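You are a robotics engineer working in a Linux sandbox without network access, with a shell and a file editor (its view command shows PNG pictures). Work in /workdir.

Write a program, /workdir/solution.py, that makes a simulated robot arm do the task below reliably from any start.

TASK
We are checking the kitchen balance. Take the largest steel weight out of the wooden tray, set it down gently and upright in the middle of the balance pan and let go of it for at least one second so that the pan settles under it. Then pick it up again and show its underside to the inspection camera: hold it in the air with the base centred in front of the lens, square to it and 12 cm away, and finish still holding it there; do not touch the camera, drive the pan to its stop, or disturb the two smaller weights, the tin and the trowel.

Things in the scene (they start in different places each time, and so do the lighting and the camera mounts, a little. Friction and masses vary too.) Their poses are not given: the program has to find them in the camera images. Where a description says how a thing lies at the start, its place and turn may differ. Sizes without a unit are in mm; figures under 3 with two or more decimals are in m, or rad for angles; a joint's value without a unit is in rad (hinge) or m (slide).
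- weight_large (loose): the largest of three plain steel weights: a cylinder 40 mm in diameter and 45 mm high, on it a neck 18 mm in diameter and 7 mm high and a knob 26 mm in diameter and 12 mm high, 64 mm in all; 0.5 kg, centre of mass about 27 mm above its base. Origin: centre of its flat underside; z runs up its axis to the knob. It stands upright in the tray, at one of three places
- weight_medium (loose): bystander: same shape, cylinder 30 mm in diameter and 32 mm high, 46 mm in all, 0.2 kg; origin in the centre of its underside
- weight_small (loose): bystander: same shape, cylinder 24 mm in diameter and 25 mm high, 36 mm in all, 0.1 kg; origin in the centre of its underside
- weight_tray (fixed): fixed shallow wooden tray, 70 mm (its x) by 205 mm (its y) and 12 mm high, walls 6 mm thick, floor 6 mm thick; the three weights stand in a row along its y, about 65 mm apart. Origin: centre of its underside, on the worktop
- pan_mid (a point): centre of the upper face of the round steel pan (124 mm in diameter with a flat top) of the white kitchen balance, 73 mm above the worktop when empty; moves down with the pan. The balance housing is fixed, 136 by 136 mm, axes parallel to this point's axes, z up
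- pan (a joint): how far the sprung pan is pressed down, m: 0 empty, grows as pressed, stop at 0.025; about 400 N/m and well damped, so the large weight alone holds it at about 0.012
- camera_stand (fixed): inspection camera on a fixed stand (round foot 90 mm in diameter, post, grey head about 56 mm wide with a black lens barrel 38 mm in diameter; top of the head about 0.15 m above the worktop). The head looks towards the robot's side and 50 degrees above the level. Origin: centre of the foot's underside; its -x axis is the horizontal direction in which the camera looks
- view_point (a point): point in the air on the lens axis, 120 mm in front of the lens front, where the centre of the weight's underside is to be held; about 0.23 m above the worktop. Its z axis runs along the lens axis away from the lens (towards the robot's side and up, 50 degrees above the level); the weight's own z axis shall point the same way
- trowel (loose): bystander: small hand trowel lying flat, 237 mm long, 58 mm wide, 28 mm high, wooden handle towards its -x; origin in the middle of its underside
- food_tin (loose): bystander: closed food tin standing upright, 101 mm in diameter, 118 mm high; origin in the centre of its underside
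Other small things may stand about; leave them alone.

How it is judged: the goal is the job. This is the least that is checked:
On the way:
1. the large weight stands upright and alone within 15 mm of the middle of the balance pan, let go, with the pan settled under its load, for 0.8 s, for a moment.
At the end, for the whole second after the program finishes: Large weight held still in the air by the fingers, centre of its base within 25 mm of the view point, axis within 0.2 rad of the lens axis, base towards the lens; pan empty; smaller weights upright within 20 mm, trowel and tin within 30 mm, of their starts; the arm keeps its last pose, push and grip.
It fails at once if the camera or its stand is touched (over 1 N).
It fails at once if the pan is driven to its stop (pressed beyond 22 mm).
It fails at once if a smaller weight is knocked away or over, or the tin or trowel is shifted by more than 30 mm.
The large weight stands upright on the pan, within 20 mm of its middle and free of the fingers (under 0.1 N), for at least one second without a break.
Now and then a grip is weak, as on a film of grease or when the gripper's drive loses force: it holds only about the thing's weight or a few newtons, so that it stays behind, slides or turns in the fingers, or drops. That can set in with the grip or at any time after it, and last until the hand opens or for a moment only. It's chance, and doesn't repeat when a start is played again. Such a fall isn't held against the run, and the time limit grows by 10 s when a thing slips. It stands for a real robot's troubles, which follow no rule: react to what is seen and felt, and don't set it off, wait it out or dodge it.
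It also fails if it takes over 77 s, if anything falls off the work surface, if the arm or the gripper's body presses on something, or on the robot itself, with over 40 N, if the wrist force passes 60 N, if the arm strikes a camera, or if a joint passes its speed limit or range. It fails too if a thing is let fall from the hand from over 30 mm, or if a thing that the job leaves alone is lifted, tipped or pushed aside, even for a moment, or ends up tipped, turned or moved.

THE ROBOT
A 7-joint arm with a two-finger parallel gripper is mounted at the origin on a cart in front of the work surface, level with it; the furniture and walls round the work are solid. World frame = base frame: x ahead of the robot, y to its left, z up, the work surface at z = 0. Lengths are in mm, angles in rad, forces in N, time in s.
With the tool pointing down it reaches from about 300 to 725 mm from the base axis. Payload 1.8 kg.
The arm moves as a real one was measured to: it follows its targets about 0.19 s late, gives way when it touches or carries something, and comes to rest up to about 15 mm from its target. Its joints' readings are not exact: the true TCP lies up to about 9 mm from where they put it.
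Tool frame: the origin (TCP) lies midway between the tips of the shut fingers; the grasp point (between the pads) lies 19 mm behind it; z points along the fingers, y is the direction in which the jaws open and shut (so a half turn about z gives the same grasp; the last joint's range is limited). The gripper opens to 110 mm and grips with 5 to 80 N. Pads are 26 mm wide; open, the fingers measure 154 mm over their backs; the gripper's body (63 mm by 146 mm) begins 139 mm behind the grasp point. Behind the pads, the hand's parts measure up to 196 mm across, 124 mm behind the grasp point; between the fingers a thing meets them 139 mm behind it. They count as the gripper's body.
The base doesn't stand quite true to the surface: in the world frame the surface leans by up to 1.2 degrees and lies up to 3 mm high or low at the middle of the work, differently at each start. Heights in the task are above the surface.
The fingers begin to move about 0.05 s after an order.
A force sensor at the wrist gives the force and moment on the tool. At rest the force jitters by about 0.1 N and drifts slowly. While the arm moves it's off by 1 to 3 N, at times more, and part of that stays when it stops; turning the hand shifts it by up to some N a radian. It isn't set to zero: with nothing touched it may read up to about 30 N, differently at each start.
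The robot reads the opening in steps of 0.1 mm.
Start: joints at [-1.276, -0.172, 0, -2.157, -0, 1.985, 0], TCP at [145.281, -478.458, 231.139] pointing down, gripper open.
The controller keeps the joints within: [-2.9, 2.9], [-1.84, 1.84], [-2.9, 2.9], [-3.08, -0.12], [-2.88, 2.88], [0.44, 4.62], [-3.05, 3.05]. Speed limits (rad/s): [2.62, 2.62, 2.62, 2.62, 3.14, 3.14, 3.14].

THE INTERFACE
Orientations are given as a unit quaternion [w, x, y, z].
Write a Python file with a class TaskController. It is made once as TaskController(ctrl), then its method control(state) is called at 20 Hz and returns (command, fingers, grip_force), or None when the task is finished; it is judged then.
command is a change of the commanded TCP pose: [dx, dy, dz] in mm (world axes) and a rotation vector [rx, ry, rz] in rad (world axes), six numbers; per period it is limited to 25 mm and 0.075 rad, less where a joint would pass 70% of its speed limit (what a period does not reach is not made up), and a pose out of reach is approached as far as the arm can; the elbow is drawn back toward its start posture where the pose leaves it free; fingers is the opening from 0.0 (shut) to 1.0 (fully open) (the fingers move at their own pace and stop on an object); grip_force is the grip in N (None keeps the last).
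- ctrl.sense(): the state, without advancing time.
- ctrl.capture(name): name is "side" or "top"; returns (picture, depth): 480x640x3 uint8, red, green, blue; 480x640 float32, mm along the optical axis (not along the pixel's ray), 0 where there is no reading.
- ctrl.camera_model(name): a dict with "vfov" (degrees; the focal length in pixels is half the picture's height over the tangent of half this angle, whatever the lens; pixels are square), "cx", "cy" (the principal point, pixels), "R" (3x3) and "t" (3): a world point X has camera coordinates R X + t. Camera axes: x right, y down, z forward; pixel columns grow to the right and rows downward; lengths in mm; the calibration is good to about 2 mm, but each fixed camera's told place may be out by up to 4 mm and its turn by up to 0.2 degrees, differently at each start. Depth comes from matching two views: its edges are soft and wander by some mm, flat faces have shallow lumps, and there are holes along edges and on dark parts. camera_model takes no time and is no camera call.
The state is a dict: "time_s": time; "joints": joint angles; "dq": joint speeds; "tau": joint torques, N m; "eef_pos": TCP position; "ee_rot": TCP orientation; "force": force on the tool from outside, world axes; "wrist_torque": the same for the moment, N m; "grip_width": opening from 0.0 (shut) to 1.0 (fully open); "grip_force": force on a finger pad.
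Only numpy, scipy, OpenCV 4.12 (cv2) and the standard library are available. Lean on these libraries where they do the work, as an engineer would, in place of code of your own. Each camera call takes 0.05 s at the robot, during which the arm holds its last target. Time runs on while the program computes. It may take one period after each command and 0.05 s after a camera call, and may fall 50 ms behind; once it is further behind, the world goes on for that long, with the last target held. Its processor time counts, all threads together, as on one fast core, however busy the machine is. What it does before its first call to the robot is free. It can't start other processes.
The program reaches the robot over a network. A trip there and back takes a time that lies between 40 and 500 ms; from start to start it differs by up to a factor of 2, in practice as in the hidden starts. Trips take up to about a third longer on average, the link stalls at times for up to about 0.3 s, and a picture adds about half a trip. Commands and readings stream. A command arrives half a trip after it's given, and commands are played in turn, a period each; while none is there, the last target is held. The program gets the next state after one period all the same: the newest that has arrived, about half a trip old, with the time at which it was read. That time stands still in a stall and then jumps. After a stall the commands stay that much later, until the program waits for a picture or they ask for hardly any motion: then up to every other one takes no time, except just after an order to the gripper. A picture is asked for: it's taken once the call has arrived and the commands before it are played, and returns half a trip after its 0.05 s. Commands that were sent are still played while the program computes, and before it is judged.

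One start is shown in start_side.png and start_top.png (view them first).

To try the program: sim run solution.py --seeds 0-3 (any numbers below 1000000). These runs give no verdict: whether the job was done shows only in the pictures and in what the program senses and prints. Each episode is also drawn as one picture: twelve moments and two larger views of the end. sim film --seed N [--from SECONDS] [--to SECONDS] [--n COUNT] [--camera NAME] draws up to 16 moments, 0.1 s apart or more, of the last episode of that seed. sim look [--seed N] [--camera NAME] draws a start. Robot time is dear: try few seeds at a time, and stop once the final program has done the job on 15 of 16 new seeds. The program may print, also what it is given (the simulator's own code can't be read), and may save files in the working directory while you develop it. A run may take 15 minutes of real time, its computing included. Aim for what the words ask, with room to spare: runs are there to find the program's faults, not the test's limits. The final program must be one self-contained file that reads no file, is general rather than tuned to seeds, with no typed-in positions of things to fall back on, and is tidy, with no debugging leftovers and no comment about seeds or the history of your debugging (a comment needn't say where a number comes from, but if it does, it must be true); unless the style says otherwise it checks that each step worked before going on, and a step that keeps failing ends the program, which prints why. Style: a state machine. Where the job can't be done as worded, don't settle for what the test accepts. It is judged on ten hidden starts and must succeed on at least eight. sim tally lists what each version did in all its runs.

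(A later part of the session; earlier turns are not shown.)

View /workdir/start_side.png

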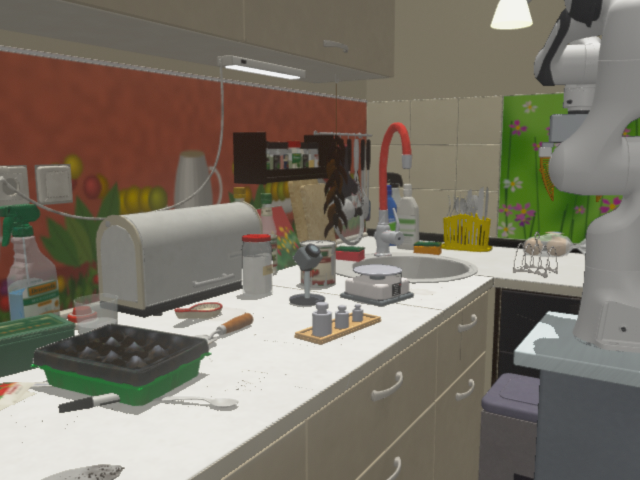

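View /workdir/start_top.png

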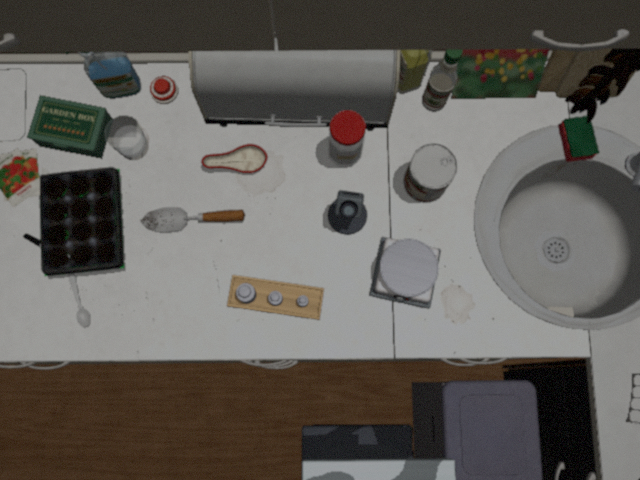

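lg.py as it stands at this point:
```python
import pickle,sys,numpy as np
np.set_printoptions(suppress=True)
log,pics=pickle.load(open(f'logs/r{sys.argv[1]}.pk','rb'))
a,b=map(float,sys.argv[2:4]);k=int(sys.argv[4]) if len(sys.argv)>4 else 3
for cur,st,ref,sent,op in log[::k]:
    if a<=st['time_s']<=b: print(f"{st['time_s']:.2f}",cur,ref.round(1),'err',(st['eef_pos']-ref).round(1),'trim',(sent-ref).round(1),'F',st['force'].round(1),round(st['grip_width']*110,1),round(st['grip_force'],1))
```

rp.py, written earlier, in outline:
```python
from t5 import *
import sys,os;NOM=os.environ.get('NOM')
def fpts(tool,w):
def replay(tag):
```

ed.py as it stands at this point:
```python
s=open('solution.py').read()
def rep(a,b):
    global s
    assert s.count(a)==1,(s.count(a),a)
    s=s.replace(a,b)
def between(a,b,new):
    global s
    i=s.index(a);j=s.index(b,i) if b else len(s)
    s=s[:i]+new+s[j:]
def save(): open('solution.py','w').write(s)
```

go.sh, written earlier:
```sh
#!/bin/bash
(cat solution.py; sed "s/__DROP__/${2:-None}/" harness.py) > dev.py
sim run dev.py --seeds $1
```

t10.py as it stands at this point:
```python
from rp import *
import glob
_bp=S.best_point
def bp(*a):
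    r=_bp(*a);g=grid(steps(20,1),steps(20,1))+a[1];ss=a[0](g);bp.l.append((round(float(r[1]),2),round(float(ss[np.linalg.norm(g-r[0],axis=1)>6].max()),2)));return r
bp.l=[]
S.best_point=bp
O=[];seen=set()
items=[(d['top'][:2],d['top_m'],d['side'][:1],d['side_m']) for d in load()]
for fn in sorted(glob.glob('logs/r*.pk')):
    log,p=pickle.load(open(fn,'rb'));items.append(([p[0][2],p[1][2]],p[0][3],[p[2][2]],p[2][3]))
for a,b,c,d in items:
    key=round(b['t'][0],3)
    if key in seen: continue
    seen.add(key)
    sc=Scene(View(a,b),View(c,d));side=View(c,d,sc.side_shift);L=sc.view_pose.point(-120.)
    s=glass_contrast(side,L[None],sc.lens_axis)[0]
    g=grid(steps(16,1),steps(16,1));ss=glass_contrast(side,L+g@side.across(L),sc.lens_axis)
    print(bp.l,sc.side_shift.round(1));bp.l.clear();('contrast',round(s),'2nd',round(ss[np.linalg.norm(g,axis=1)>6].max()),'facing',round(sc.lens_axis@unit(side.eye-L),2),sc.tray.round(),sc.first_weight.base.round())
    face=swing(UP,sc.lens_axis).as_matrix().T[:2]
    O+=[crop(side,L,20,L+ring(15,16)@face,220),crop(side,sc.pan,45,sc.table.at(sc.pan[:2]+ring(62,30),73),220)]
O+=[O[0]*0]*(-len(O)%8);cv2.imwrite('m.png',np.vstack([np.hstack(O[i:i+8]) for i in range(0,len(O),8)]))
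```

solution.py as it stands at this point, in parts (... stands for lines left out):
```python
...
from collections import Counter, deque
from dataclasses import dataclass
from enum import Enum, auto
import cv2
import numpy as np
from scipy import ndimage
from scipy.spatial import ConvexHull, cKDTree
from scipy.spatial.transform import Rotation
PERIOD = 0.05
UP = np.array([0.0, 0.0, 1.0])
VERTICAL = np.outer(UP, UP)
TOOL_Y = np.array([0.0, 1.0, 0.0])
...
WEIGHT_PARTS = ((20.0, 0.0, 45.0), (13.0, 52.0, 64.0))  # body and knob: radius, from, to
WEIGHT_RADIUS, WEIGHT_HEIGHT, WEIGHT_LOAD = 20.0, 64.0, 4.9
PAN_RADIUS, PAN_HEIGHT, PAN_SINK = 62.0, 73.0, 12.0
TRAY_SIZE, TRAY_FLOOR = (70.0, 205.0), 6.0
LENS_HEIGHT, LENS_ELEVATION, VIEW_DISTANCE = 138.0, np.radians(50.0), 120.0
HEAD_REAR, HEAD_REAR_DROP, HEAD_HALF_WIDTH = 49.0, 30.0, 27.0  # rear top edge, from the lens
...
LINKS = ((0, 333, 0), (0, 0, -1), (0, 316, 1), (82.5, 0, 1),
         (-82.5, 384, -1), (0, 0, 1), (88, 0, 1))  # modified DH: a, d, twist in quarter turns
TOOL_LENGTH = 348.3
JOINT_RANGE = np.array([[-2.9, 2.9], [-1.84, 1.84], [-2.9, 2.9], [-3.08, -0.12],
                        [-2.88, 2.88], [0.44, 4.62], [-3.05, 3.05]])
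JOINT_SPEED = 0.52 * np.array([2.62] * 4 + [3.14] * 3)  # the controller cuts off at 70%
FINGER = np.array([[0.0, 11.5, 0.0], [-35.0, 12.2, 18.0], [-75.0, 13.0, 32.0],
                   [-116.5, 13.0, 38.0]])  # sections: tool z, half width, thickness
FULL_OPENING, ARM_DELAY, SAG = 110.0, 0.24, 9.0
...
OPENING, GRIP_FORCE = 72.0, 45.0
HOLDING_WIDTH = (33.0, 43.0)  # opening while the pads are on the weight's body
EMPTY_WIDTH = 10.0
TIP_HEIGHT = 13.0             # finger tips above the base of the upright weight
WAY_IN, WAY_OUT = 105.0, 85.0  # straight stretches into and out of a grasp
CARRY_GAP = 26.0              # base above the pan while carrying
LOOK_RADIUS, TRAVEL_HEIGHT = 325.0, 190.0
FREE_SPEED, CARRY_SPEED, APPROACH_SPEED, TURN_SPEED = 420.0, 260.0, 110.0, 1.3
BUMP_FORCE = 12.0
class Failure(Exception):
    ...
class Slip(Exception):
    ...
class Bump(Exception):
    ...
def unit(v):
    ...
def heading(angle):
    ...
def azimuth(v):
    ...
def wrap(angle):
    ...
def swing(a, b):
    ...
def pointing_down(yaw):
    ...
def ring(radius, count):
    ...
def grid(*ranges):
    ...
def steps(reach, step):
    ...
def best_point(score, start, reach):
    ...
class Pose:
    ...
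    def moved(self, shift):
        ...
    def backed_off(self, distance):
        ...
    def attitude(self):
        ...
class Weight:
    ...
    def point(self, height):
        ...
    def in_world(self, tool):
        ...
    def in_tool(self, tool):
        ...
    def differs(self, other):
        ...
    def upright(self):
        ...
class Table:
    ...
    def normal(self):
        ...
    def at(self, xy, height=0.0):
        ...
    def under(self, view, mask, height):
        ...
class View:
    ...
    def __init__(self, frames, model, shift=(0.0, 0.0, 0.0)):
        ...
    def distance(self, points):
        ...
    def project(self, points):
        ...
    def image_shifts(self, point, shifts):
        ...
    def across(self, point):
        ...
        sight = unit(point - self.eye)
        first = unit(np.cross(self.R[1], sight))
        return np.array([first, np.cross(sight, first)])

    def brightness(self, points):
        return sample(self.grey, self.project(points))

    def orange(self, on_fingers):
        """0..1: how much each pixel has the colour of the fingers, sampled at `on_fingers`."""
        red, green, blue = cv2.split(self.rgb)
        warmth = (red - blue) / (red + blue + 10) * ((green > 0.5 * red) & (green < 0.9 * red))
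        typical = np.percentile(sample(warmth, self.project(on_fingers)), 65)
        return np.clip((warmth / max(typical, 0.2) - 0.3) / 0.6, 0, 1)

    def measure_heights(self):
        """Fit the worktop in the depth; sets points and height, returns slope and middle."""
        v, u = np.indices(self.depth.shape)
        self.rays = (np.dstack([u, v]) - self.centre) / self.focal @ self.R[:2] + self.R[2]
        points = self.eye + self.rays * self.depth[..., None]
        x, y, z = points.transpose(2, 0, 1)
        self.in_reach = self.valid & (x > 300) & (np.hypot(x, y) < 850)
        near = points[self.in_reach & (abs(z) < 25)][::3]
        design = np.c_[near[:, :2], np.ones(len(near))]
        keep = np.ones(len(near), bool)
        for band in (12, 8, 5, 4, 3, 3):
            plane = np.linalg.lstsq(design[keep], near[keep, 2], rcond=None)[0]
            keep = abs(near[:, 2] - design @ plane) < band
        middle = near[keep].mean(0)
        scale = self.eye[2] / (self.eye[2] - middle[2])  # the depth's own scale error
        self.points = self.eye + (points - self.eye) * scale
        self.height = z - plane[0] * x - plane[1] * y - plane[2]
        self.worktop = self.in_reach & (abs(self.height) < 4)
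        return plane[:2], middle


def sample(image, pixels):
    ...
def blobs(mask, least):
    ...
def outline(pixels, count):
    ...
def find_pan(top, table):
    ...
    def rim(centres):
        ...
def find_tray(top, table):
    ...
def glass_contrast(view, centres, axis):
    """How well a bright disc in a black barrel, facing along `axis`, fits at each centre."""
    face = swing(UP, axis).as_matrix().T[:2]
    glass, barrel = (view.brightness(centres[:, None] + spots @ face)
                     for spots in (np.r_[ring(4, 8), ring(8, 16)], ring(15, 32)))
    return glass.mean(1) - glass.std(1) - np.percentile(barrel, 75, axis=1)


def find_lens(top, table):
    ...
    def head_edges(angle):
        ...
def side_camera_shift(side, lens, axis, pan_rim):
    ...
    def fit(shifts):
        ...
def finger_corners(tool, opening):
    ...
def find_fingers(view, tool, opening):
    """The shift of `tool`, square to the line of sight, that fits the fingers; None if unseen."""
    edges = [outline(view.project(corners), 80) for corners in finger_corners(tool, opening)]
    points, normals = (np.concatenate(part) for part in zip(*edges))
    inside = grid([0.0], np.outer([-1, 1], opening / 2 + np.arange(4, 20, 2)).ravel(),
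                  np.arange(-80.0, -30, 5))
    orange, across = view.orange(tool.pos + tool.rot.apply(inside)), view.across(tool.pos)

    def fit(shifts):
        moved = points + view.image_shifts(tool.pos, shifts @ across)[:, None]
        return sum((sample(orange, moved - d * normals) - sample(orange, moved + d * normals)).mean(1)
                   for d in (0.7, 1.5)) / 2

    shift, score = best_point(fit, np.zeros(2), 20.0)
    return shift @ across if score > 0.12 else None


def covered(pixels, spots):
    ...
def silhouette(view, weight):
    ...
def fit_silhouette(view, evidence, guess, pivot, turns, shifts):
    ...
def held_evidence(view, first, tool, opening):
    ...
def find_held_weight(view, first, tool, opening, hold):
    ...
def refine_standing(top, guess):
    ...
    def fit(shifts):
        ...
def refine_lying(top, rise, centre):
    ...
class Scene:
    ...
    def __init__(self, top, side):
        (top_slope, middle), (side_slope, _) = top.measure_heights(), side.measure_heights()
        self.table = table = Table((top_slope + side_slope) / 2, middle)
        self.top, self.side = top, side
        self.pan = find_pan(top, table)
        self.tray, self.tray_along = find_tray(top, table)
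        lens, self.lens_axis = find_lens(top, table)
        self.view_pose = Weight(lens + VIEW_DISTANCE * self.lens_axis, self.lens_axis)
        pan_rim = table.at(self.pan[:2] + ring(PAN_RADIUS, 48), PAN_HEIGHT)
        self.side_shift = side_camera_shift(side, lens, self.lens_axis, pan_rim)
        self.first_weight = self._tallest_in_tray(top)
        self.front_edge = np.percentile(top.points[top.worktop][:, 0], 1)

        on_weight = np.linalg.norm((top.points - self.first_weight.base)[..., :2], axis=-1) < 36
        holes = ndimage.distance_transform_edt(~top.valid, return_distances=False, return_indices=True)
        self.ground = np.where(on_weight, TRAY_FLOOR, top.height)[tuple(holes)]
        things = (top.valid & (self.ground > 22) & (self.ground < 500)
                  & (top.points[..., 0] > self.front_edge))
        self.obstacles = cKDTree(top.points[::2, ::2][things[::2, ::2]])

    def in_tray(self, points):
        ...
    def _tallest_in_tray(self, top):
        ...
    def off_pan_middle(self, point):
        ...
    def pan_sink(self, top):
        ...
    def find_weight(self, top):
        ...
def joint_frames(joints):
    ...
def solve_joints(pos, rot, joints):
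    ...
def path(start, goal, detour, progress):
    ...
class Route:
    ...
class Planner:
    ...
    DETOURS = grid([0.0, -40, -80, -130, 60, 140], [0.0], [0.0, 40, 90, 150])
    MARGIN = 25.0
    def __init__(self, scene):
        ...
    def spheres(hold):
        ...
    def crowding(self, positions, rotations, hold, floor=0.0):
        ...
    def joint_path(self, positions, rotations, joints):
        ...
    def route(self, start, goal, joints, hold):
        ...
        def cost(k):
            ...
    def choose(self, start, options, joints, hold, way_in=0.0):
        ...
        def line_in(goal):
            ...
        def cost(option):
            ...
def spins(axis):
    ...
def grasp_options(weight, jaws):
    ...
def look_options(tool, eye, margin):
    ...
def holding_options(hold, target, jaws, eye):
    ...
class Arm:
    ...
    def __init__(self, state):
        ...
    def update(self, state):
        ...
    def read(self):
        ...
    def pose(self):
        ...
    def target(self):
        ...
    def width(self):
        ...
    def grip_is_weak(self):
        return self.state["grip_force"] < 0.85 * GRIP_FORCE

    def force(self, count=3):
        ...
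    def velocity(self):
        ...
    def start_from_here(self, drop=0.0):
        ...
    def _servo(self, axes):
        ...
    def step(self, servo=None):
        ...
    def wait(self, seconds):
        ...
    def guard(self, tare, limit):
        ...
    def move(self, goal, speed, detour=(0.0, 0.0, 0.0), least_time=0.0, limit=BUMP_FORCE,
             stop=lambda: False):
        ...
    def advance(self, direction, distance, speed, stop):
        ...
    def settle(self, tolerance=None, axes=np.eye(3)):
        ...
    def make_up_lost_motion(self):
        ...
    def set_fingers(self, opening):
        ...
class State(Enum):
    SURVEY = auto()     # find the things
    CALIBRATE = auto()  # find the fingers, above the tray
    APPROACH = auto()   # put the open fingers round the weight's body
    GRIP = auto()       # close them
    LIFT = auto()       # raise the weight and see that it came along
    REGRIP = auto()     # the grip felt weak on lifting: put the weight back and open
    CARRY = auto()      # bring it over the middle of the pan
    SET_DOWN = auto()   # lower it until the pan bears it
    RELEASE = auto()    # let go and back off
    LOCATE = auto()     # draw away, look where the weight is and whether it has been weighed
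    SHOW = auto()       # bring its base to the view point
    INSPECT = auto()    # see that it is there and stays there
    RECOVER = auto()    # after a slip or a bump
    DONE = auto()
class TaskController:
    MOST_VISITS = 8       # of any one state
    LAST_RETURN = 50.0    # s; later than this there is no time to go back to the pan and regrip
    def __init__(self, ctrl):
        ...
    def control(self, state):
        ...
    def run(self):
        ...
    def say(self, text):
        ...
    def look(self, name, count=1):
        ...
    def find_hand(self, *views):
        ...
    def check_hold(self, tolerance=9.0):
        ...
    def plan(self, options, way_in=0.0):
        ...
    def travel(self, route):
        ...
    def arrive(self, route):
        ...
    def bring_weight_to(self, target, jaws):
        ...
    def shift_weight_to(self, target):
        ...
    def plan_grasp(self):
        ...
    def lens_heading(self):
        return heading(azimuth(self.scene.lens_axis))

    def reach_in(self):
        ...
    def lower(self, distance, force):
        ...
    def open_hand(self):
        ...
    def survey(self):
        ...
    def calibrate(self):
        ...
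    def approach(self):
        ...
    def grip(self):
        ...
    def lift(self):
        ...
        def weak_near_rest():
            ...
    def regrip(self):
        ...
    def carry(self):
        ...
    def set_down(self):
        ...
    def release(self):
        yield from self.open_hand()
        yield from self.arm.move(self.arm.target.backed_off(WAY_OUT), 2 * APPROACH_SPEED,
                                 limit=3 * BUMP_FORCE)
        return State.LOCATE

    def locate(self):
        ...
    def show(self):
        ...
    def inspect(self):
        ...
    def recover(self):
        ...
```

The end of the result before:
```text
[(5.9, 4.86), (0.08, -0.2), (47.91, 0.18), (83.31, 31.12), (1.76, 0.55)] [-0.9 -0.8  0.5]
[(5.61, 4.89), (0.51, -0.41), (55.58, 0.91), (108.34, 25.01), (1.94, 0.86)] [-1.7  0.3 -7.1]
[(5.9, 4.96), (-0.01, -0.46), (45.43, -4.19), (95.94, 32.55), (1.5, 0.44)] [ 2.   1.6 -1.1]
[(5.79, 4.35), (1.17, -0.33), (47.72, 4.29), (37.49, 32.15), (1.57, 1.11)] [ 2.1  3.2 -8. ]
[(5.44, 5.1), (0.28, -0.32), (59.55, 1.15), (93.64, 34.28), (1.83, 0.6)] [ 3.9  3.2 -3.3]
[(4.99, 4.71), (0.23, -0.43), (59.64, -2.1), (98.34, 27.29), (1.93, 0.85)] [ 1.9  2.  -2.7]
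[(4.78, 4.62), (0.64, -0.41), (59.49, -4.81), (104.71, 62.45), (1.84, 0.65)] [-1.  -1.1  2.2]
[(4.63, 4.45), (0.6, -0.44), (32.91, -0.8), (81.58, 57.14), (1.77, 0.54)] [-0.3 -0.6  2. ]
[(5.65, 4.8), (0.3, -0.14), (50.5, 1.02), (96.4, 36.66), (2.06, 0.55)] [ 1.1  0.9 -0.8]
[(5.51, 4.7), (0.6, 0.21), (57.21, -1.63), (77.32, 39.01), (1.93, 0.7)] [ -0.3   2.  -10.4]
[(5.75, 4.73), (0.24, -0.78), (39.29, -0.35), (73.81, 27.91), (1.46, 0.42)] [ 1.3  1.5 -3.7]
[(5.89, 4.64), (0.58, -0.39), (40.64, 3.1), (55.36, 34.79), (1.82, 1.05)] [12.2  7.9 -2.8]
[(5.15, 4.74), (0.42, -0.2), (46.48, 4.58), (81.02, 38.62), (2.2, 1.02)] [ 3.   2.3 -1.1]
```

```bash
cd /workdir; sed -i 's/np.percentile(barrel, 75, axis=1)/np.median(barrel, axis=1)/' solution.py; python3 t10.py | cut -d'(' -f3-; ./go.sh 11 "('carry',22,8,48)"; ./go.sh 13-16
```

```text
1.4, 0.79), (49.68, 14.77), (89.95, 34.36), (1.76, 0.55)] [-0.9 -0.7  0.3]
1.79, 1.24), (57.51, 22.82), (112.74, 49.53), (1.94, 0.86)] [-1.   0.8 -7.6]
2.05, 0.77), (46.77, 11.83), (101.19, 42.25), (1.5, 0.44)] [ 2.2  1.8 -1.7]
4.15, 1.49), (50.19, 12.59), (78.76, 54.4), (1.57, 1.11)] [ 3.   3.8 -7.7]
1.78, 1.18), (60.78, 25.71), (101.67, 46.62), (1.83, 0.6)] [ 4.4  3.5 -3.3]
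1.72, 1.22), (61.35, 20.36), (107.67, 47.68), (1.93, 0.85)] [ 1.7  1.8 -2.7]
7.75, 1.53), (62.34, 10.77), (111.3, 65.74), (1.84, 0.65)] [-0.8 -0.8  1.7]
1.97, 1.3), (33.81, 5.8), (102.83, 67.38), (1.77, 0.54)] [-0.5 -0.7  1.7]
1.76, 1.56), (53.78, 18.07), (102.49, 52.37), (2.06, 0.55)] [ 0.6  0.6 -1.1]
9.03, 2.35), (59.62, 14.7), (82.5, 44.1), (1.93, 0.7)] [ -0.3   1.9 -10.2]
1.51, 0.91), (40.99, 12.75), (85.6, 52.44), (1.46, 0.42)] [ 1.5  1.7 -4. ]
3.28, 1.71), (42.01, 9.05), (64.06, 46.27), (1.82, 1.05)] [11.5  7.4 -2.8]
8.44, 2.42), (48.7, 17.45), (87.57, 57.34), (2.2, 1.02)] [ 3.6  2.8 -1.4]
seed 11: ran (65.38 s, 1.35 s of it while the program computed)
  peaks (forces smoothed over 0.04 s; joint_speed as a share of its limit): {'wrist_N': 6.23, 'joint_speed': 0.46}
  printed:
     13.4 s  LIFT: the fingers have closed to 33 mm
       hold lift [ 0.4  0.  12.3] [-0.01  0.   -1.  ] off [-13.3  -1.1   0.9]
       forced weak grip 26.45
     27.1 s  CARRY: the fingers have closed to 28 mm
       hold lift [19.3 -0.  -1.1] [-0.96 -0.   -0.29] off [-11.8  -0.8   2.5]
       hold carry [17.9  0.  -1.5] [-0.96 -0.   -0.29] off [-4.3  2.1  6. ]
     52.6 s  weighed: 2.2 mm from the middle, pan down by 12.8 mm
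       hold lift [-0.1 -0.  11.8] [-0.02 -0.   -1.  ] off [-8.1  0.7  3. ]
       hold inspect [-0.2 -0.   6.8] [-0.02 -0.   -1.  ] off [-8.9  0.7 -1.5]
     64.0 s  showing the base: 4.2 mm from the view point, 0.03 rad off the axis
    9928706 delay 0.39 survey@0.0 calibrate@0.9 approach@7.1 grip@11.8 lift@12.4 recover@13.4 release@14.1 locate@15.8 approach@17.6 grip@22.4 lift@23.0 carry@25.2 recover@27.1 release@27.7 locate@29.4 approach@31.4 grip@37.8 lift@38.5 carry@40.8 set_down@45.7 release@48.0 locate@49.7 approach@52.6 grip@58.0 lift@58.6 show@60.2 inspect@63.5
       low grip force (13.675, 'recover') (27.6417, 'recover') 30
seed 11 drawn, picture: /workdir/pics/film_29_11.png
1 run
seed 13: ran (35.65 s, 0.82 s of it while the program computed)
  peaks (forces smoothed over 0.04 s; joint_speed as a share of its limit): {'wrist_N': 5.94, 'joint_speed': 0.42}
  printed:
       hold lift [ 1.  -0.  10.6] [ 0.01 -0.   -1.  ] off [-3.4  4.3  0.1]
       hold carry [ 1.  -0.  10.1] [ 0.01 -0.   -1.  ] off [-6.4  2.7 -1.3]
     22.2 s  weighed: 3.2 mm from the middle, pan down by 12.0 mm
       hold lift [ 0.4  0.  11.3] [-0.01 -0.   -1.  ] off [-6.2  2.9 -1.6]
       hold inspect [ 0.4  0.  11.3] [-0.01  0.   -1.  ] off [-3.8  4.5 -3.5]
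     34.2 s  showing the base: 2.8 mm from the view point, 0.03 rad off the axis
    5481747 delay 0.37 survey@0.0 calibrate@0.9 approach@4.4 grip@9.1 lift@9.6 carry@11.9 set_down@15.8 release@18.4 locate@20.1 approach@22.2 grip@27.7 lift@28.3 show@29.9 inspect@33.9
seed 14: ran (32.77 s, 1.17 s of it while the program computed)
  peaks (forces smoothed over 0.04 s; joint_speed as a share of its limit): {'wrist_N': 6.06, 'joint_speed': 0.45}
  printed:
       hold lift [-1. -0. 14.] [-0.  0. -1.] off [-4.5  9.1 -0.8]
       hold carry [-1. -0. 12.] [-0.  0. -1.] off [-9.2  6.5 -1.5]
     19.9 s  weighed: 7.7 mm from the middle, pan down by 12.1 mm
       hold lift [-0.1 -0.  13.2] [ 0.  0. -1.] off [-9.   6.6 -1.5]
       hold inspect [-0.1 -0.  13.7] [ 0.  0. -1.] off [-8.4  7.2 -4.1]
     31.4 s  showing the base: 2.0 mm from the view point, 0.03 rad off the axis
    8296726 delay 0.34 survey@0.0 calibrate@0.8 approach@3.6 grip@7.8 lift@8.4 carry@10.3 set_down@13.7 release@16.3 locate@18.0 approach@19.9 grip@24.9 lift@25.4 show@27.0 inspect@30.8
seed 15: ran (35.05 s, 0.78 s of it while the program computed)
  peaks (forces smoothed over 0.04 s; joint_speed as a share of its limit): {'wrist_N': 5.94, 'joint_speed': 0.45}
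  printed:
       hold lift [ 0.1  0.  12.5] [-0.01  0.   -1.  ] off [-7.9  4.   3.1]
       hold carry [0.1 0.  9.5] [-0.01  0.   -1.  ] off [-6.7  4.9  1.5]
     22.8 s  weighed: 6.6 mm from the middle, pan down by 12.0 mm
       hold lift [-0.8 -0.   8.6] [-0.01  0.   -1.  ] off [-6.7  4.9  1.8]
       hold inspect [-0.9 -0.   4.1] [-0.01 -0.   -1.  ] off [-6.6  5.6 -2.4]
     33.6 s  showing the base: 1.8 mm from the view point, 0.03 rad off the axis
    6719279 delay 0.39 survey@0.0 calibrate@1.0 approach@5.3 grip@10.6 lift@11.3 carry@13.7 set_down@16.3 release@19.0 locate@20.6 approach@22.8 grip@27.7 lift@28.3 show@29.9 inspect@33.2
seed 16: ran (32.59 s, 0.99 s of it while the program computed)
  peaks (forces smoothed over 0.04 s; joint_speed as a share of its limit): {'wrist_N': 6.11, 'joint_speed': 0.44}
  printed:
       hold lift [-0.7 -0.  12.1] [-0.01 -0.   -1.  ] off [-6.1  0.1 -3.8]
       hold carry [-0.7 -0.  12.1] [-0.01 -0.   -1.  ] off [-8.3 -1.2 -4.6]
     20.3 s  weighed: 1.9 mm from the middle, pan down by 10.6 mm
       hold lift [-0.2 -0.  11.4] [ 0.  0. -1.] off [-8.1 -1.  -4.6]
       hold inspect [-0.2 -0.  12.9] [ 0.  0. -1.] off [-6.7 -0.1 -5.7]
     31.2 s  showing the base: 3.9 mm from the view point, 0.04 rad off the axis
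    9971744 delay 0.37 survey@0.0 calibrate@0.8 approach@4.1 grip@8.5 lift@9.1 carry@11.3 set_down@14.3 release@16.9 locate@18.5 approach@20.3 grip@25.2 lift@25.8 show@27.3 inspect@30.8
seed 13 drawn, picture: /workdir/pics/film_33_13.png
seed 14 drawn, picture: /workdir/pics/film_33_14.png
seed 15 drawn, picture: /workdir/pics/film_33_15.png
seed 16 drawn, picture: /workdir/pics/film_33_16.png
4 run
```

```bash
cd /workdir; python3 lg.py 9928706 12.2 14 2; python3 rp.py 6719279 8296726 >/dev/null; sim film --seed 11 --from 36 --to 53 --n 16
```

View /workdir/m.png

```text
12.28 grip [490.1 369.8  15. ] err [-0.7  0.5  1.2] trim [-2.2  4.  -0. ] F [-8.9  6.8 -5.5] 37.1 44.9
12.36 grip [490.1 369.8  15. ] err [-0.7  0.5  1.2] trim [-2.2  4.  -0. ] F [-8.7  6.8 -4.7] 37.1 44.9
12.47 lift [489.4 370.3   7.3] err [0.1 0.  8.9] trim [-1.5  3.5  7.8] F [-8.7  7.  -4.8] 36.0 43.3
12.57 lift [489.4 370.3   8.9] err [0.1 0.  7.3] trim [-1.5  3.4  7.8] F [-8.6  6.9 -5. ] 36.1 42.2
12.65 lift [489.4 370.3  14.2] err [0.1 0.  2. ] trim [-1.4  3.1  7.9] F [-8.8  7.  -4.7] 36.1 42.2
12.78 lift [489.4 370.3  23.1] err [ 0.1  0.  -6.9] trim [-1.2  2.7  8.1] F [-8.8  6.7 -4.8] 36.1 42.2
12.88 lift [489.4 370.3  33.5] err [  0.1   0.  -17.4] trim [-1.   2.2  8.2] F [-8.7  6.9 -5. ] 36.1 42.2
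12.95 lift [489.4 370.3  44.1] err [  0.1   0.  -27.8] trim [-0.8  1.8  8.3] F [-8.3  7.1 -7.1] 36.1 42.2
13.07 lift [489.4 370.3  54.6] err [  0.5   0.1 -37.7] trim [-0.7  1.5  8.5] F [ -8.7   7.  -10.6] 36.0 42.2
13.11 lift [489.4 370.3  65.1] err [  0.8   0.2 -47.7] trim [-0.6  1.3  8.5] F [ -8.6   7.  -10.4] 36.0 42.2
13.28 lift [489.4 370.3  75.7] err [  3.4   1.  -49.4] trim [-0.5  1.1  8.6] F [ -8.7   6.8 -10.5] 35.4 42.2
13.37 lift [489.4 370.3  86.2] err [  4.3   1.1 -51. ] trim [-0.4  0.9  8.7] F [ -8.3   7.1 -10.4] 34.4 42.2
13.47 recover [489.4 370.3  86.2] err [  5.    1.2 -40. ] trim [-0.4  0.9  8.7] F [ -8.7   6.8 -10.3] 30.0 42.1
13.57 recover [489.4 370.3  86.2] err [  5.3   1.2 -28.6] trim [-0.4  0.9  8.7] F [ -8.4   6.7 -10.2] 18.4 42.1
13.68 recover [489.4 370.3  86.2] err [  5.7   1.3 -17.5] trim [-0.4  0.9  8.7] F [-8.4  7.3 -6.7] 7.7 0.3
13.78 recover [489.4 370.3  86.2] err [ 7.5  2.2 -4.2] trim [-0.4  0.9  8.7] F [-8.2  7.7 -5.6] 0.9 0.0
13.84 recover [489.4 370.3  86.2] err [8.4 2.6 2.7] trim [-0.4  0.9  8.7] F [-8.2  7.1 -5.4] 0.4 0.0
13.97 recover [489.4 370.3  86.2] err [8.8 2.8 8.3] trim [-0.4  0.9  8.7] F [-8.   7.  -5.8] 0.4 0.0
picture: /workdir/pics/part_0_11.png
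```

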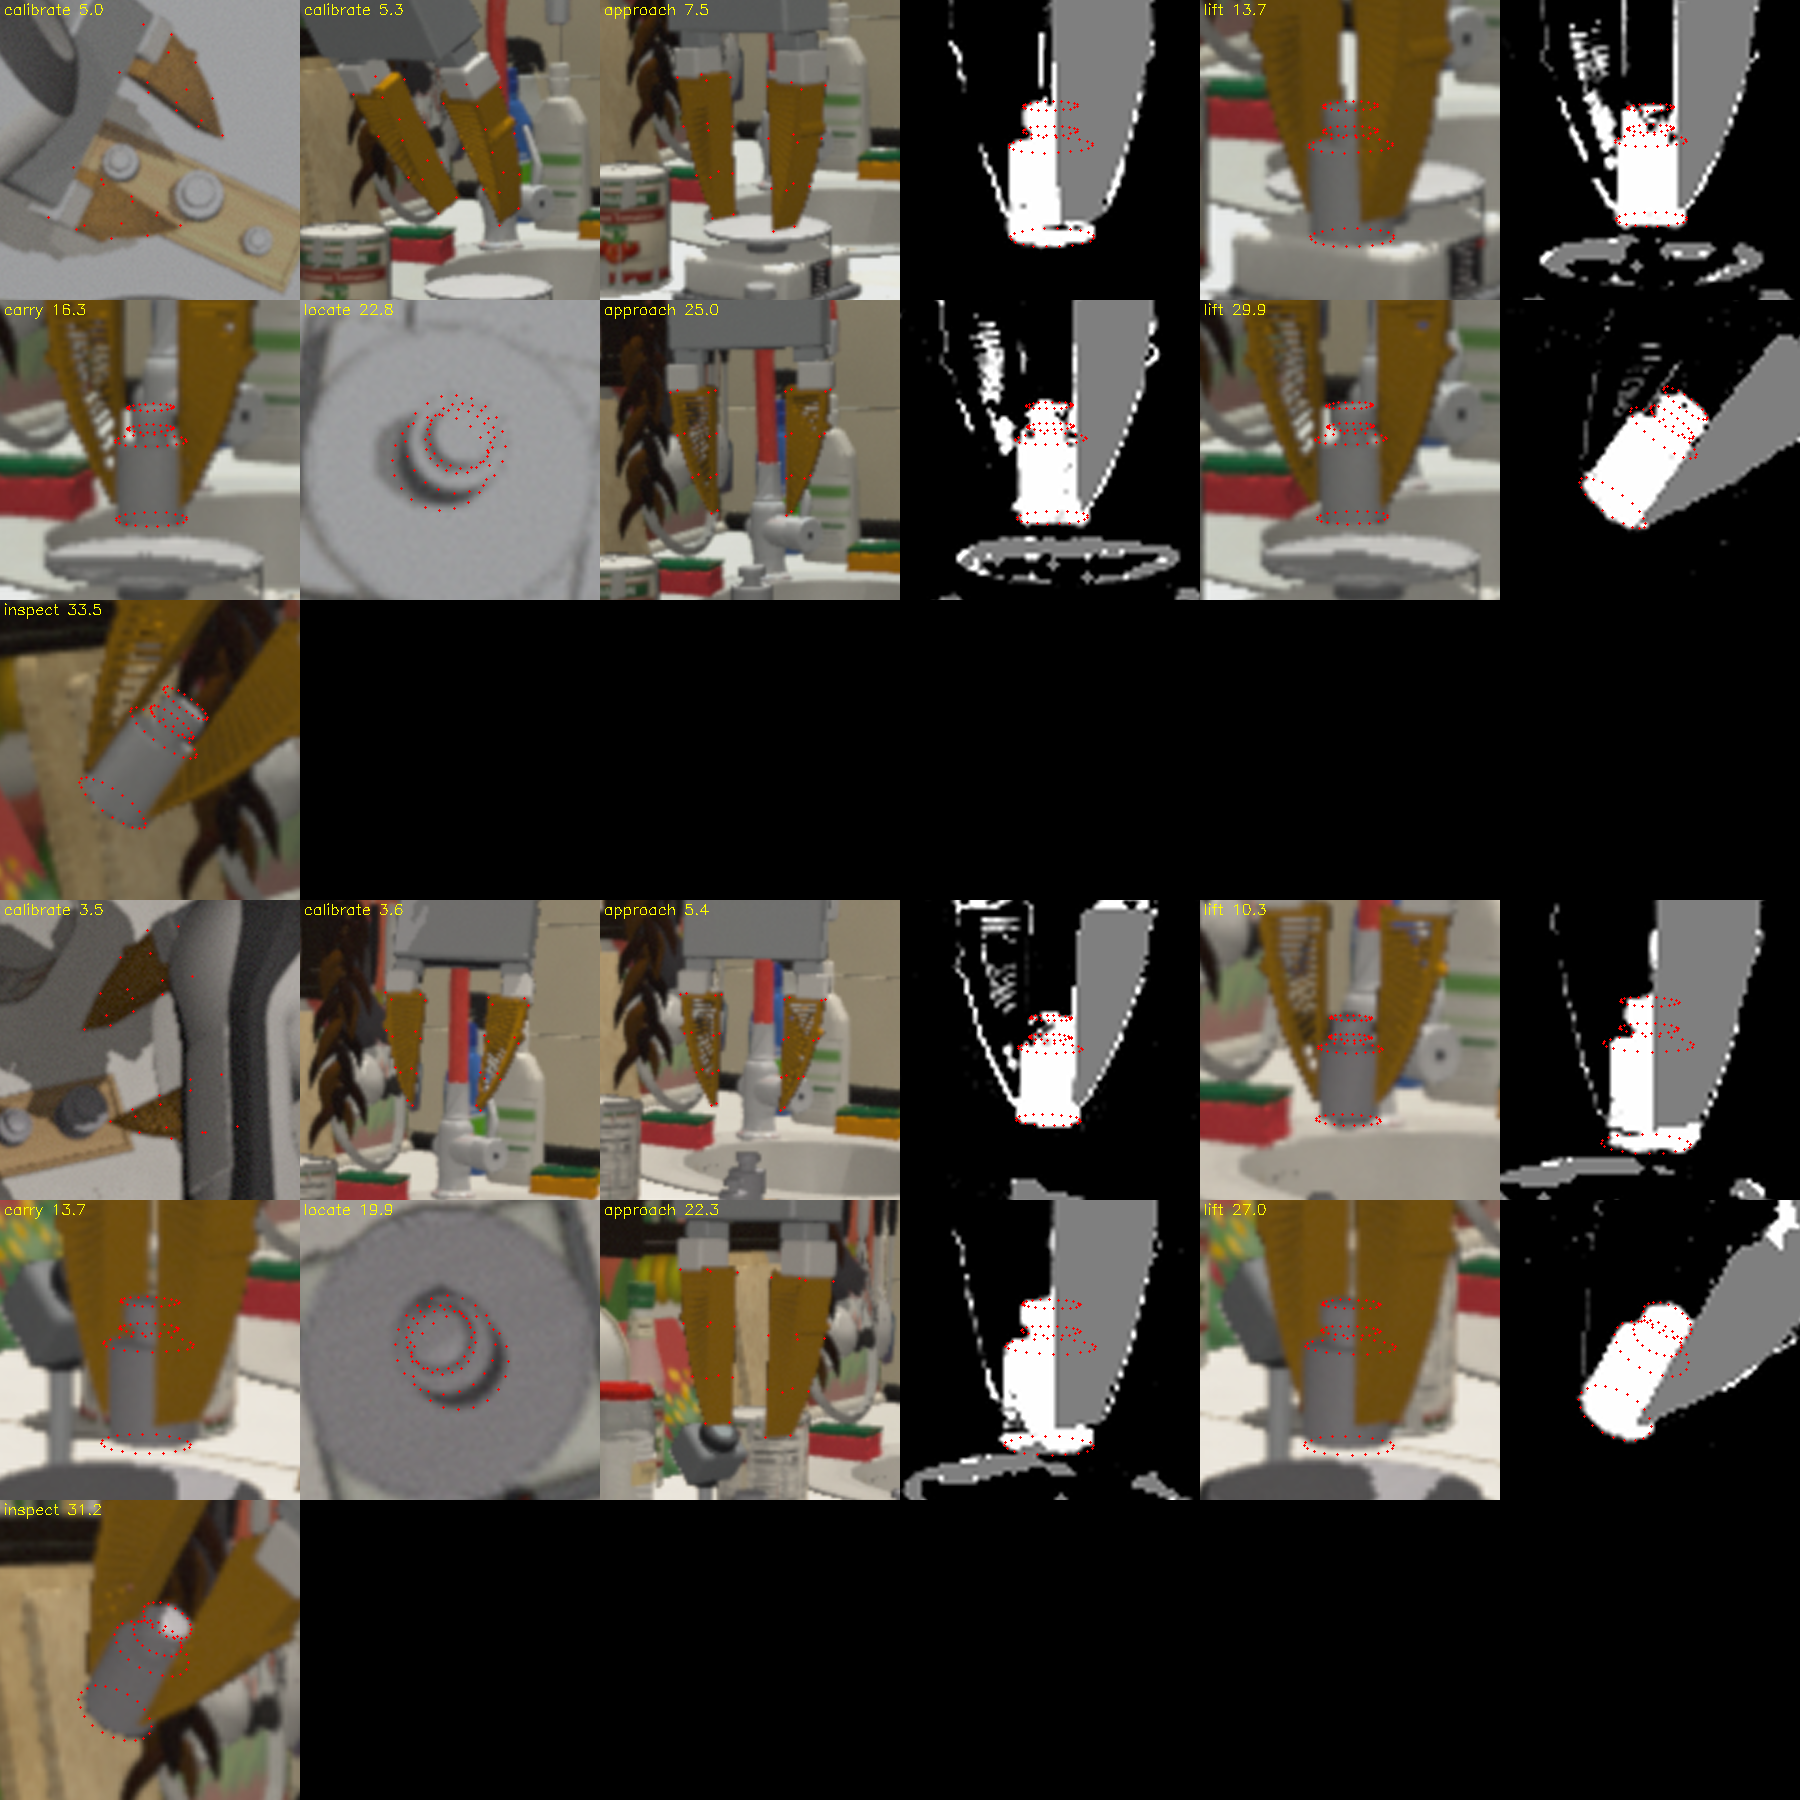

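View /workdir/pics/part_0_11.png

```bash
cd /workdir; cat > cl.py <<'E'
from rp import *
import glob
tags=sys.argv[1:] or [f[6:-3] for f in sorted(glob.glob('logs/r*.pk'),key=os.path.getmtime)[-12:]]
for tag in tags:
    log,pics,sc=replay(tag);P=sc.obstacles.data
    off=pics[-1][5]
    L=sc.view_pose.point(-120.)
    sets={'stand':np.linalg.norm((P-L)[:,:2],axis=1)<65,'small':sc.in_tray(P)}
    sets['other']=~sets['stand']&~sets['small']&(sc.off_pan_middle(P)>110)
    out=[]
    for k,m in sets.items():
        T=cKDTree(P[m]);best=(1e9,)
        for cur,st,*_ in log[::2]:
            c,r=Planner.spheres(None if st['grip_width']>.45 else Weight(np.array([0,0,13.]),-UP));t=Arm(st).read()
            d=(T.query(t.pos+off+t.rot.apply(c))[0]-r).min()
            if d<best[0]:best=(round(d),cur,round(st['time_s']))
        out.append(f'{k} {best}')
    p=np.array([l[1]['eef_pos'] for l in log]);sd=[i for i,l in enumerate(log) if l[0]=='set_down']
    F=np.array([l[1]['force'][2] for l in log])
    print(tag,*out,'max borne',round(F[sd[0]:sd[-1]+8].max()-F[sd[0]-4:sd[0]].mean(),1) if sd else None,'end speed',round(np.linalg.norm(p[-1]-p[-4]),1))
E
python3 cl.py
```

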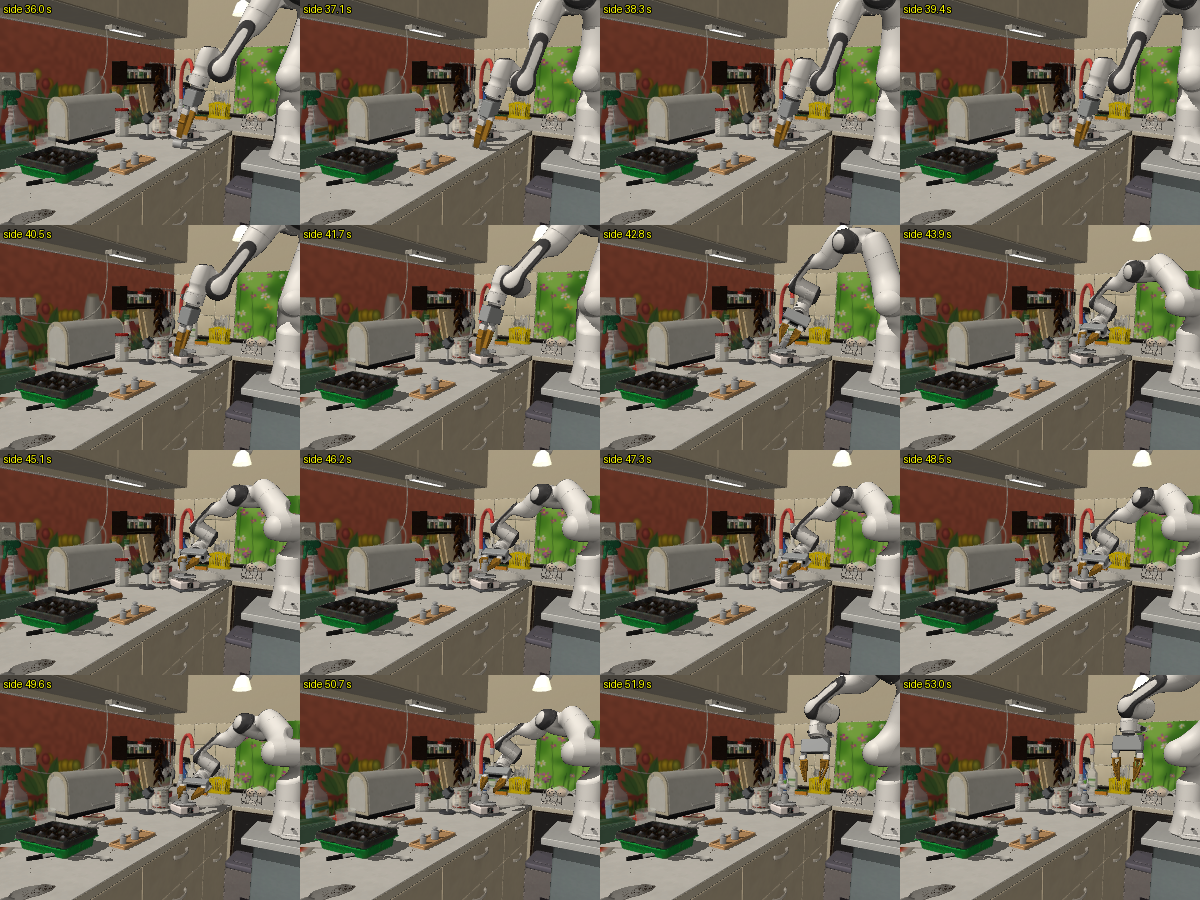

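```text
3061160 stand (21, 'carry', 14) small (34, 'lift', 11) other (66, 'release', 20) max borne 4.4 end speed 3.6
6922858 stand (57, 'carry', 16) small (20, 'grasp', 10) other (120, 'grasp', 10) max borne 4.4 end speed 0.9
1028080 stand (22, 'grasp', 37) small (20, 'lift', 23) other (91, 'grasp', 37) max borne 5.2 end speed 2.1
4788105 stand (36, 'grasp', 56) small (30, 'lift', 21) other (42, 'grasp', 54) max borne 4.8 end speed 2.1
3283887 stand (5, 'grip', 49) small (32, 'lift', 14) other (57, 'approach', 48) max borne 4.7 end speed 2.2
5738290 stand (93, 'release', 17) small (26, 'lift', 11) other (142, 'release', 17) max borne None end speed 40.6
8945565 stand (53, 'approach', 26) small (31, 'lift', 10) other (31, 'carry', 33) max borne 5.1 end speed 0.8
9928706 stand (87, 'release', 28) small (26, 'lift', 13) other (60, 'release', 49) max borne 4.2 end speed 0.9
8296726 stand (61, 'carry', 12) small (20, 'grip', 8) other (48, 'grip', 8) max borne 4.3 end speed 1.4
9971744 stand (71, 'carry', 13) small (28, 'lift', 10) other (96, 'grip', 25) max borne 5.3 end speed 1.6
5481747 stand (104, 'show', 32) small (26, 'lift', 10) other (58, 'approach', 9) max borne 4.2 end speed 1.6
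6719279 stand (107, 'show', 31) small (29, 'lift', 12) other (58, 'release', 20) max borne 5.1 end speed 0.8
```

```bash
cd /workdir; python3 - <<'E'
from ed import *
between('    def orange(self','    def measure_heights','''    def warmth(self):
        """How strongly orange each pixel is."""
        red, green, blue = cv2.split(self.rgb)
        return (red - blue) / (red + blue + 10) * ((green > 0.5 * red) & (green < 0.9 * red))

''')
rep('''    orange, across = view.orange(tool.pos + tool.rot.apply(inside)), view.across(tool.pos)
''','''    warmth, across = view.warmth(), view.across(tool.pos)
    typical = np.percentile(sample(warmth, view.project(tool.pos + tool.rot.apply(inside))), 75)
    if typical < 0.2:
        return None
    orange = np.clip((warmth / typical - 0.3) / 0.6, 0, 1)
''')
rep("if score > 0.12 else None","if score > 0.18 else None")
rep("(self.ground < 500)","(self.ground < 1000)")
rep("< 0.85 * GRIP_FORCE","< 0.9 * GRIP_FORCE")
rep('''        yield from self.arm.move(self.arm.target.backed_off(WAY_OUT), 2 * APPROACH_SPEED,
                                 limit=3 * BUMP_FORCE)
''','''        here = self.arm.target
        back = here.backed_off(WAY_OUT).pos
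        clear = Pose(np.r_[back[:2], here.pos[2] + WAY_OUT], here.rot)
        yield from self.arm.move(clear, 2 * APPROACH_SPEED, limit=3 * BUMP_FORCE)
''')
rep('''        lens, self.lens_axis = find_lens(top, table)
        self.view_pose = Weight(lens + VIEW_DISTANCE * self.lens_axis, self.lens_axis)
''','''        lens, lens_axis = find_lens(top, table)
        self.view_pose = Weight(lens + VIEW_DISTANCE * lens_axis, lens_axis)
''')
rep("side, lens, self.lens_axis, pan_rim","side, lens, lens_axis, pan_rim")
rep("azimuth(self.scene.lens_axis)","azimuth(self.scene.view_pose.axis)")
save()
E
cat > t11.py <<'E'
from rp import *
import glob,collections
_bp=S.best_point
def bp(*a):
    r=_bp(*a);bp.s=r[1];return r
S.best_point=bp
R=collections.defaultdict(list)
for fn in sorted(glob.glob('logs/r*.pk')):
    tag=fn[6:-3]
    if tag in('9464781','1861779'):continue
    log,pics,sc=replay(tag)
    for p in pics[3:]:
        if p[0]=='locate':continue
        v=mk(p,sc);tool=Arm(p[4]).read().moved(p[5]);bp.s=-1;sh=find_fingers(v,tool,p[4]['grip_width']*110)
        R[p[0],p[1]].append((round(float(bp.s),2),99 if sh is None else round(np.linalg.norm(sh),1)))
    P=sc.obstacles.data;R['hi',''].append((round(P[P[:,2]>450][:,0].min()),round(P[P[:,2]>450][:,2].max())))
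for k,v in R.items(): a=np.array(v);print(k,len(v),np.sort(a[:,0])[:4],np.sort(a[:,1])[-4:])
E
python3 t11.py; ./go.sh 17 "('lift',1,8,0)";./go.sh 18 "('lift',10,14,0)"; ./go.sh 19 "('show',50,50,0)"
```

```text
('calibrate', 'top') 20 [0.3  0.35 0.35 0.36] [10.  10.8 12.4 12.6]
('calibrate', 'side') 20 [0.38 0.46 0.54 0.54] [ 9.5 12.3 14.7 14.8]
('grasp', 'side') 10 [0.39 0.61 0.63 0.65] [2.3 2.6 4.1 4.5]
('lift', 'side') 40 [0.28 0.36 0.37 0.37] [3.5 4.2 4.7 6.3]
('carry', 'side') 17 [0.6  0.61 0.61 0.63] [5.2 5.5 6.8 8.8]
('inspect', 'side') 19 [0.36 0.46 0.5  0.5 ] [4.4 4.4 5.6 6.5]
('hi', '') 19 [728 728 728 730] [765 776 779 801]
('approach', 'side') 19 [0.33 0.36 0.45 0.6 ] [5.1 5.4 5.4 8.5]
seed 17: ran (36.91 s, 0.94 s of it while the program computed)
  peaks (forces smoothed over 0.04 s; joint_speed as a share of its limit): {'wrist_N': 6.48, 'joint_speed': 0.44}
  printed:
       forced weak grip 11.0
     11.2 s  the grip feels weak
       hold lift [ 0.1 -0.  11.5] [-0.02  0.   -1.  ] off [-8.9  1.5 -3.4]
       hold carry [ 0.1 -0.  10.5] [-0.02  0.   -1.  ] off [-5.5  2.9 -1.8]
     24.3 s  weighed: 7.6 mm from the middle, pan down by 11.7 mm
       hold lift [-0.1 -0.  10.1] [-0.01  0.   -1.  ] off [-5.5  2.9 -1.5]
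       hold inspect [-0.1 -0.   7.6] [-0.01 -0.   -1.  ] off [-6.2  2.9 -4.3]
     35.5 s  showing the base: 3.7 mm from the view point, 0.03 rad off the axis
    5638979 delay 0.37 survey@0.0 calibrate@0.9 approach@5.6 grip@10.4 lift@11.0 regrip@11.2 grip@12.2 lift@12.8 carry@14.8 set_down@18.2 release@20.9 locate@22.5 approach@24.3 grip@29.3 lift@30.0 show@31.7 inspect@35.1
       low grip force (11.2, 'regrip') (11.4583, 'regrip') 6
seed 17 drawn, picture: /workdir/pics/film_34_17.png
1 run
seed 18: ran (47.29 s, 1.38 s of it while the program computed)
  peaks (forces smoothed over 0.04 s; joint_speed as a share of its limit): {'wrist_N': 6.52, 'joint_speed': 0.4}
  printed:
       forced weak grip 9.5667
      9.8 s  the grip feels weak
       hold lift [1.3 0.  9.7] [ 0. -0. -1.] off [-3.5  8.6 -2.5]
       hold carry [ 1.3  0.  11.2] [ 0.  0. -1.] off [-6.3  6.6 -1.2]
     34.4 s  weighed: 3.3 mm from the middle, pan down by 10.7 mm
       hold lift [-0.3  0.  10.2] [ 0.01 -0.   -1.  ] off [-6.4  6.7 -1.8]
       hold inspect [-0.3 -0.  11.7] [ 0.01  0.   -1.  ] off [-6.2  7.2 -5.4]
     45.8 s  showing the base: 3.6 mm from the view point, 0.03 rad off the axis
    9710124 delay 0.4 survey@0.0 calibrate@1.0 approach@4.0 grip@8.5 lift@9.1 regrip@9.8 release@13.5 locate@15.2 approach@17.1 grip@21.8 lift@22.4 carry@24.6 set_down@27.6 release@30.5 locate@32.2 approach@34.4 grip@39.4 lift@40.0 show@41.6 inspect@45.3
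       low grip force (9.7667, 'regrip') (10.4167, 'regrip') 14
seed 18 drawn, picture: /workdir/pics/film_35_18.png
1 run
seed 19: ran (35.83 s, 1.32 s of it while the program computed)
  peaks (forces smoothed over 0.04 s; joint_speed as a share of its limit): {'wrist_N': 5.93, 'joint_speed': 0.45}
  printed:
       hold lift [-1.   0.  11.7] [ 0.  0. -1.] off [-4.   9.8 -0.2]
       hold carry [-1.   0.  11.2] [ 0. -0. -1.] off [-7.1  7.7  0.3]
     22.2 s  weighed: 3.7 mm from the middle, pan down by 11.1 mm
       hold lift [-0.8  0.  12.2] [ 0. -0. -1.] off [-6.9  7.9 -0.2]
       forced weak grip 32.25
       hold inspect [-0.8  0.  12.7] [ 0. -0. -1.] off [-6.4  8.3 -0.5]
       hold inspect [-0.8  0.  12.2] [ 0. -0. -1.] off [-6.2  8.4 -0.8]
     34.4 s  showing the base: 2.9 mm from the view point, 0.03 rad off the axis
    5937513 delay 0.41 survey@0.0 calibrate@1.0 approach@4.7 grip@9.1 lift@9.7 carry@11.8 set_down@14.7 release@18.3 locate@20.2 approach@22.2 grip@27.3 lift@27.9 show@29.6 inspect@33.2
       low grip force (32.4417, 'show') (34.4, 'inspect') 24
seed 19 drawn, picture: /workdir/pics/film_36_19.png
1 run
```

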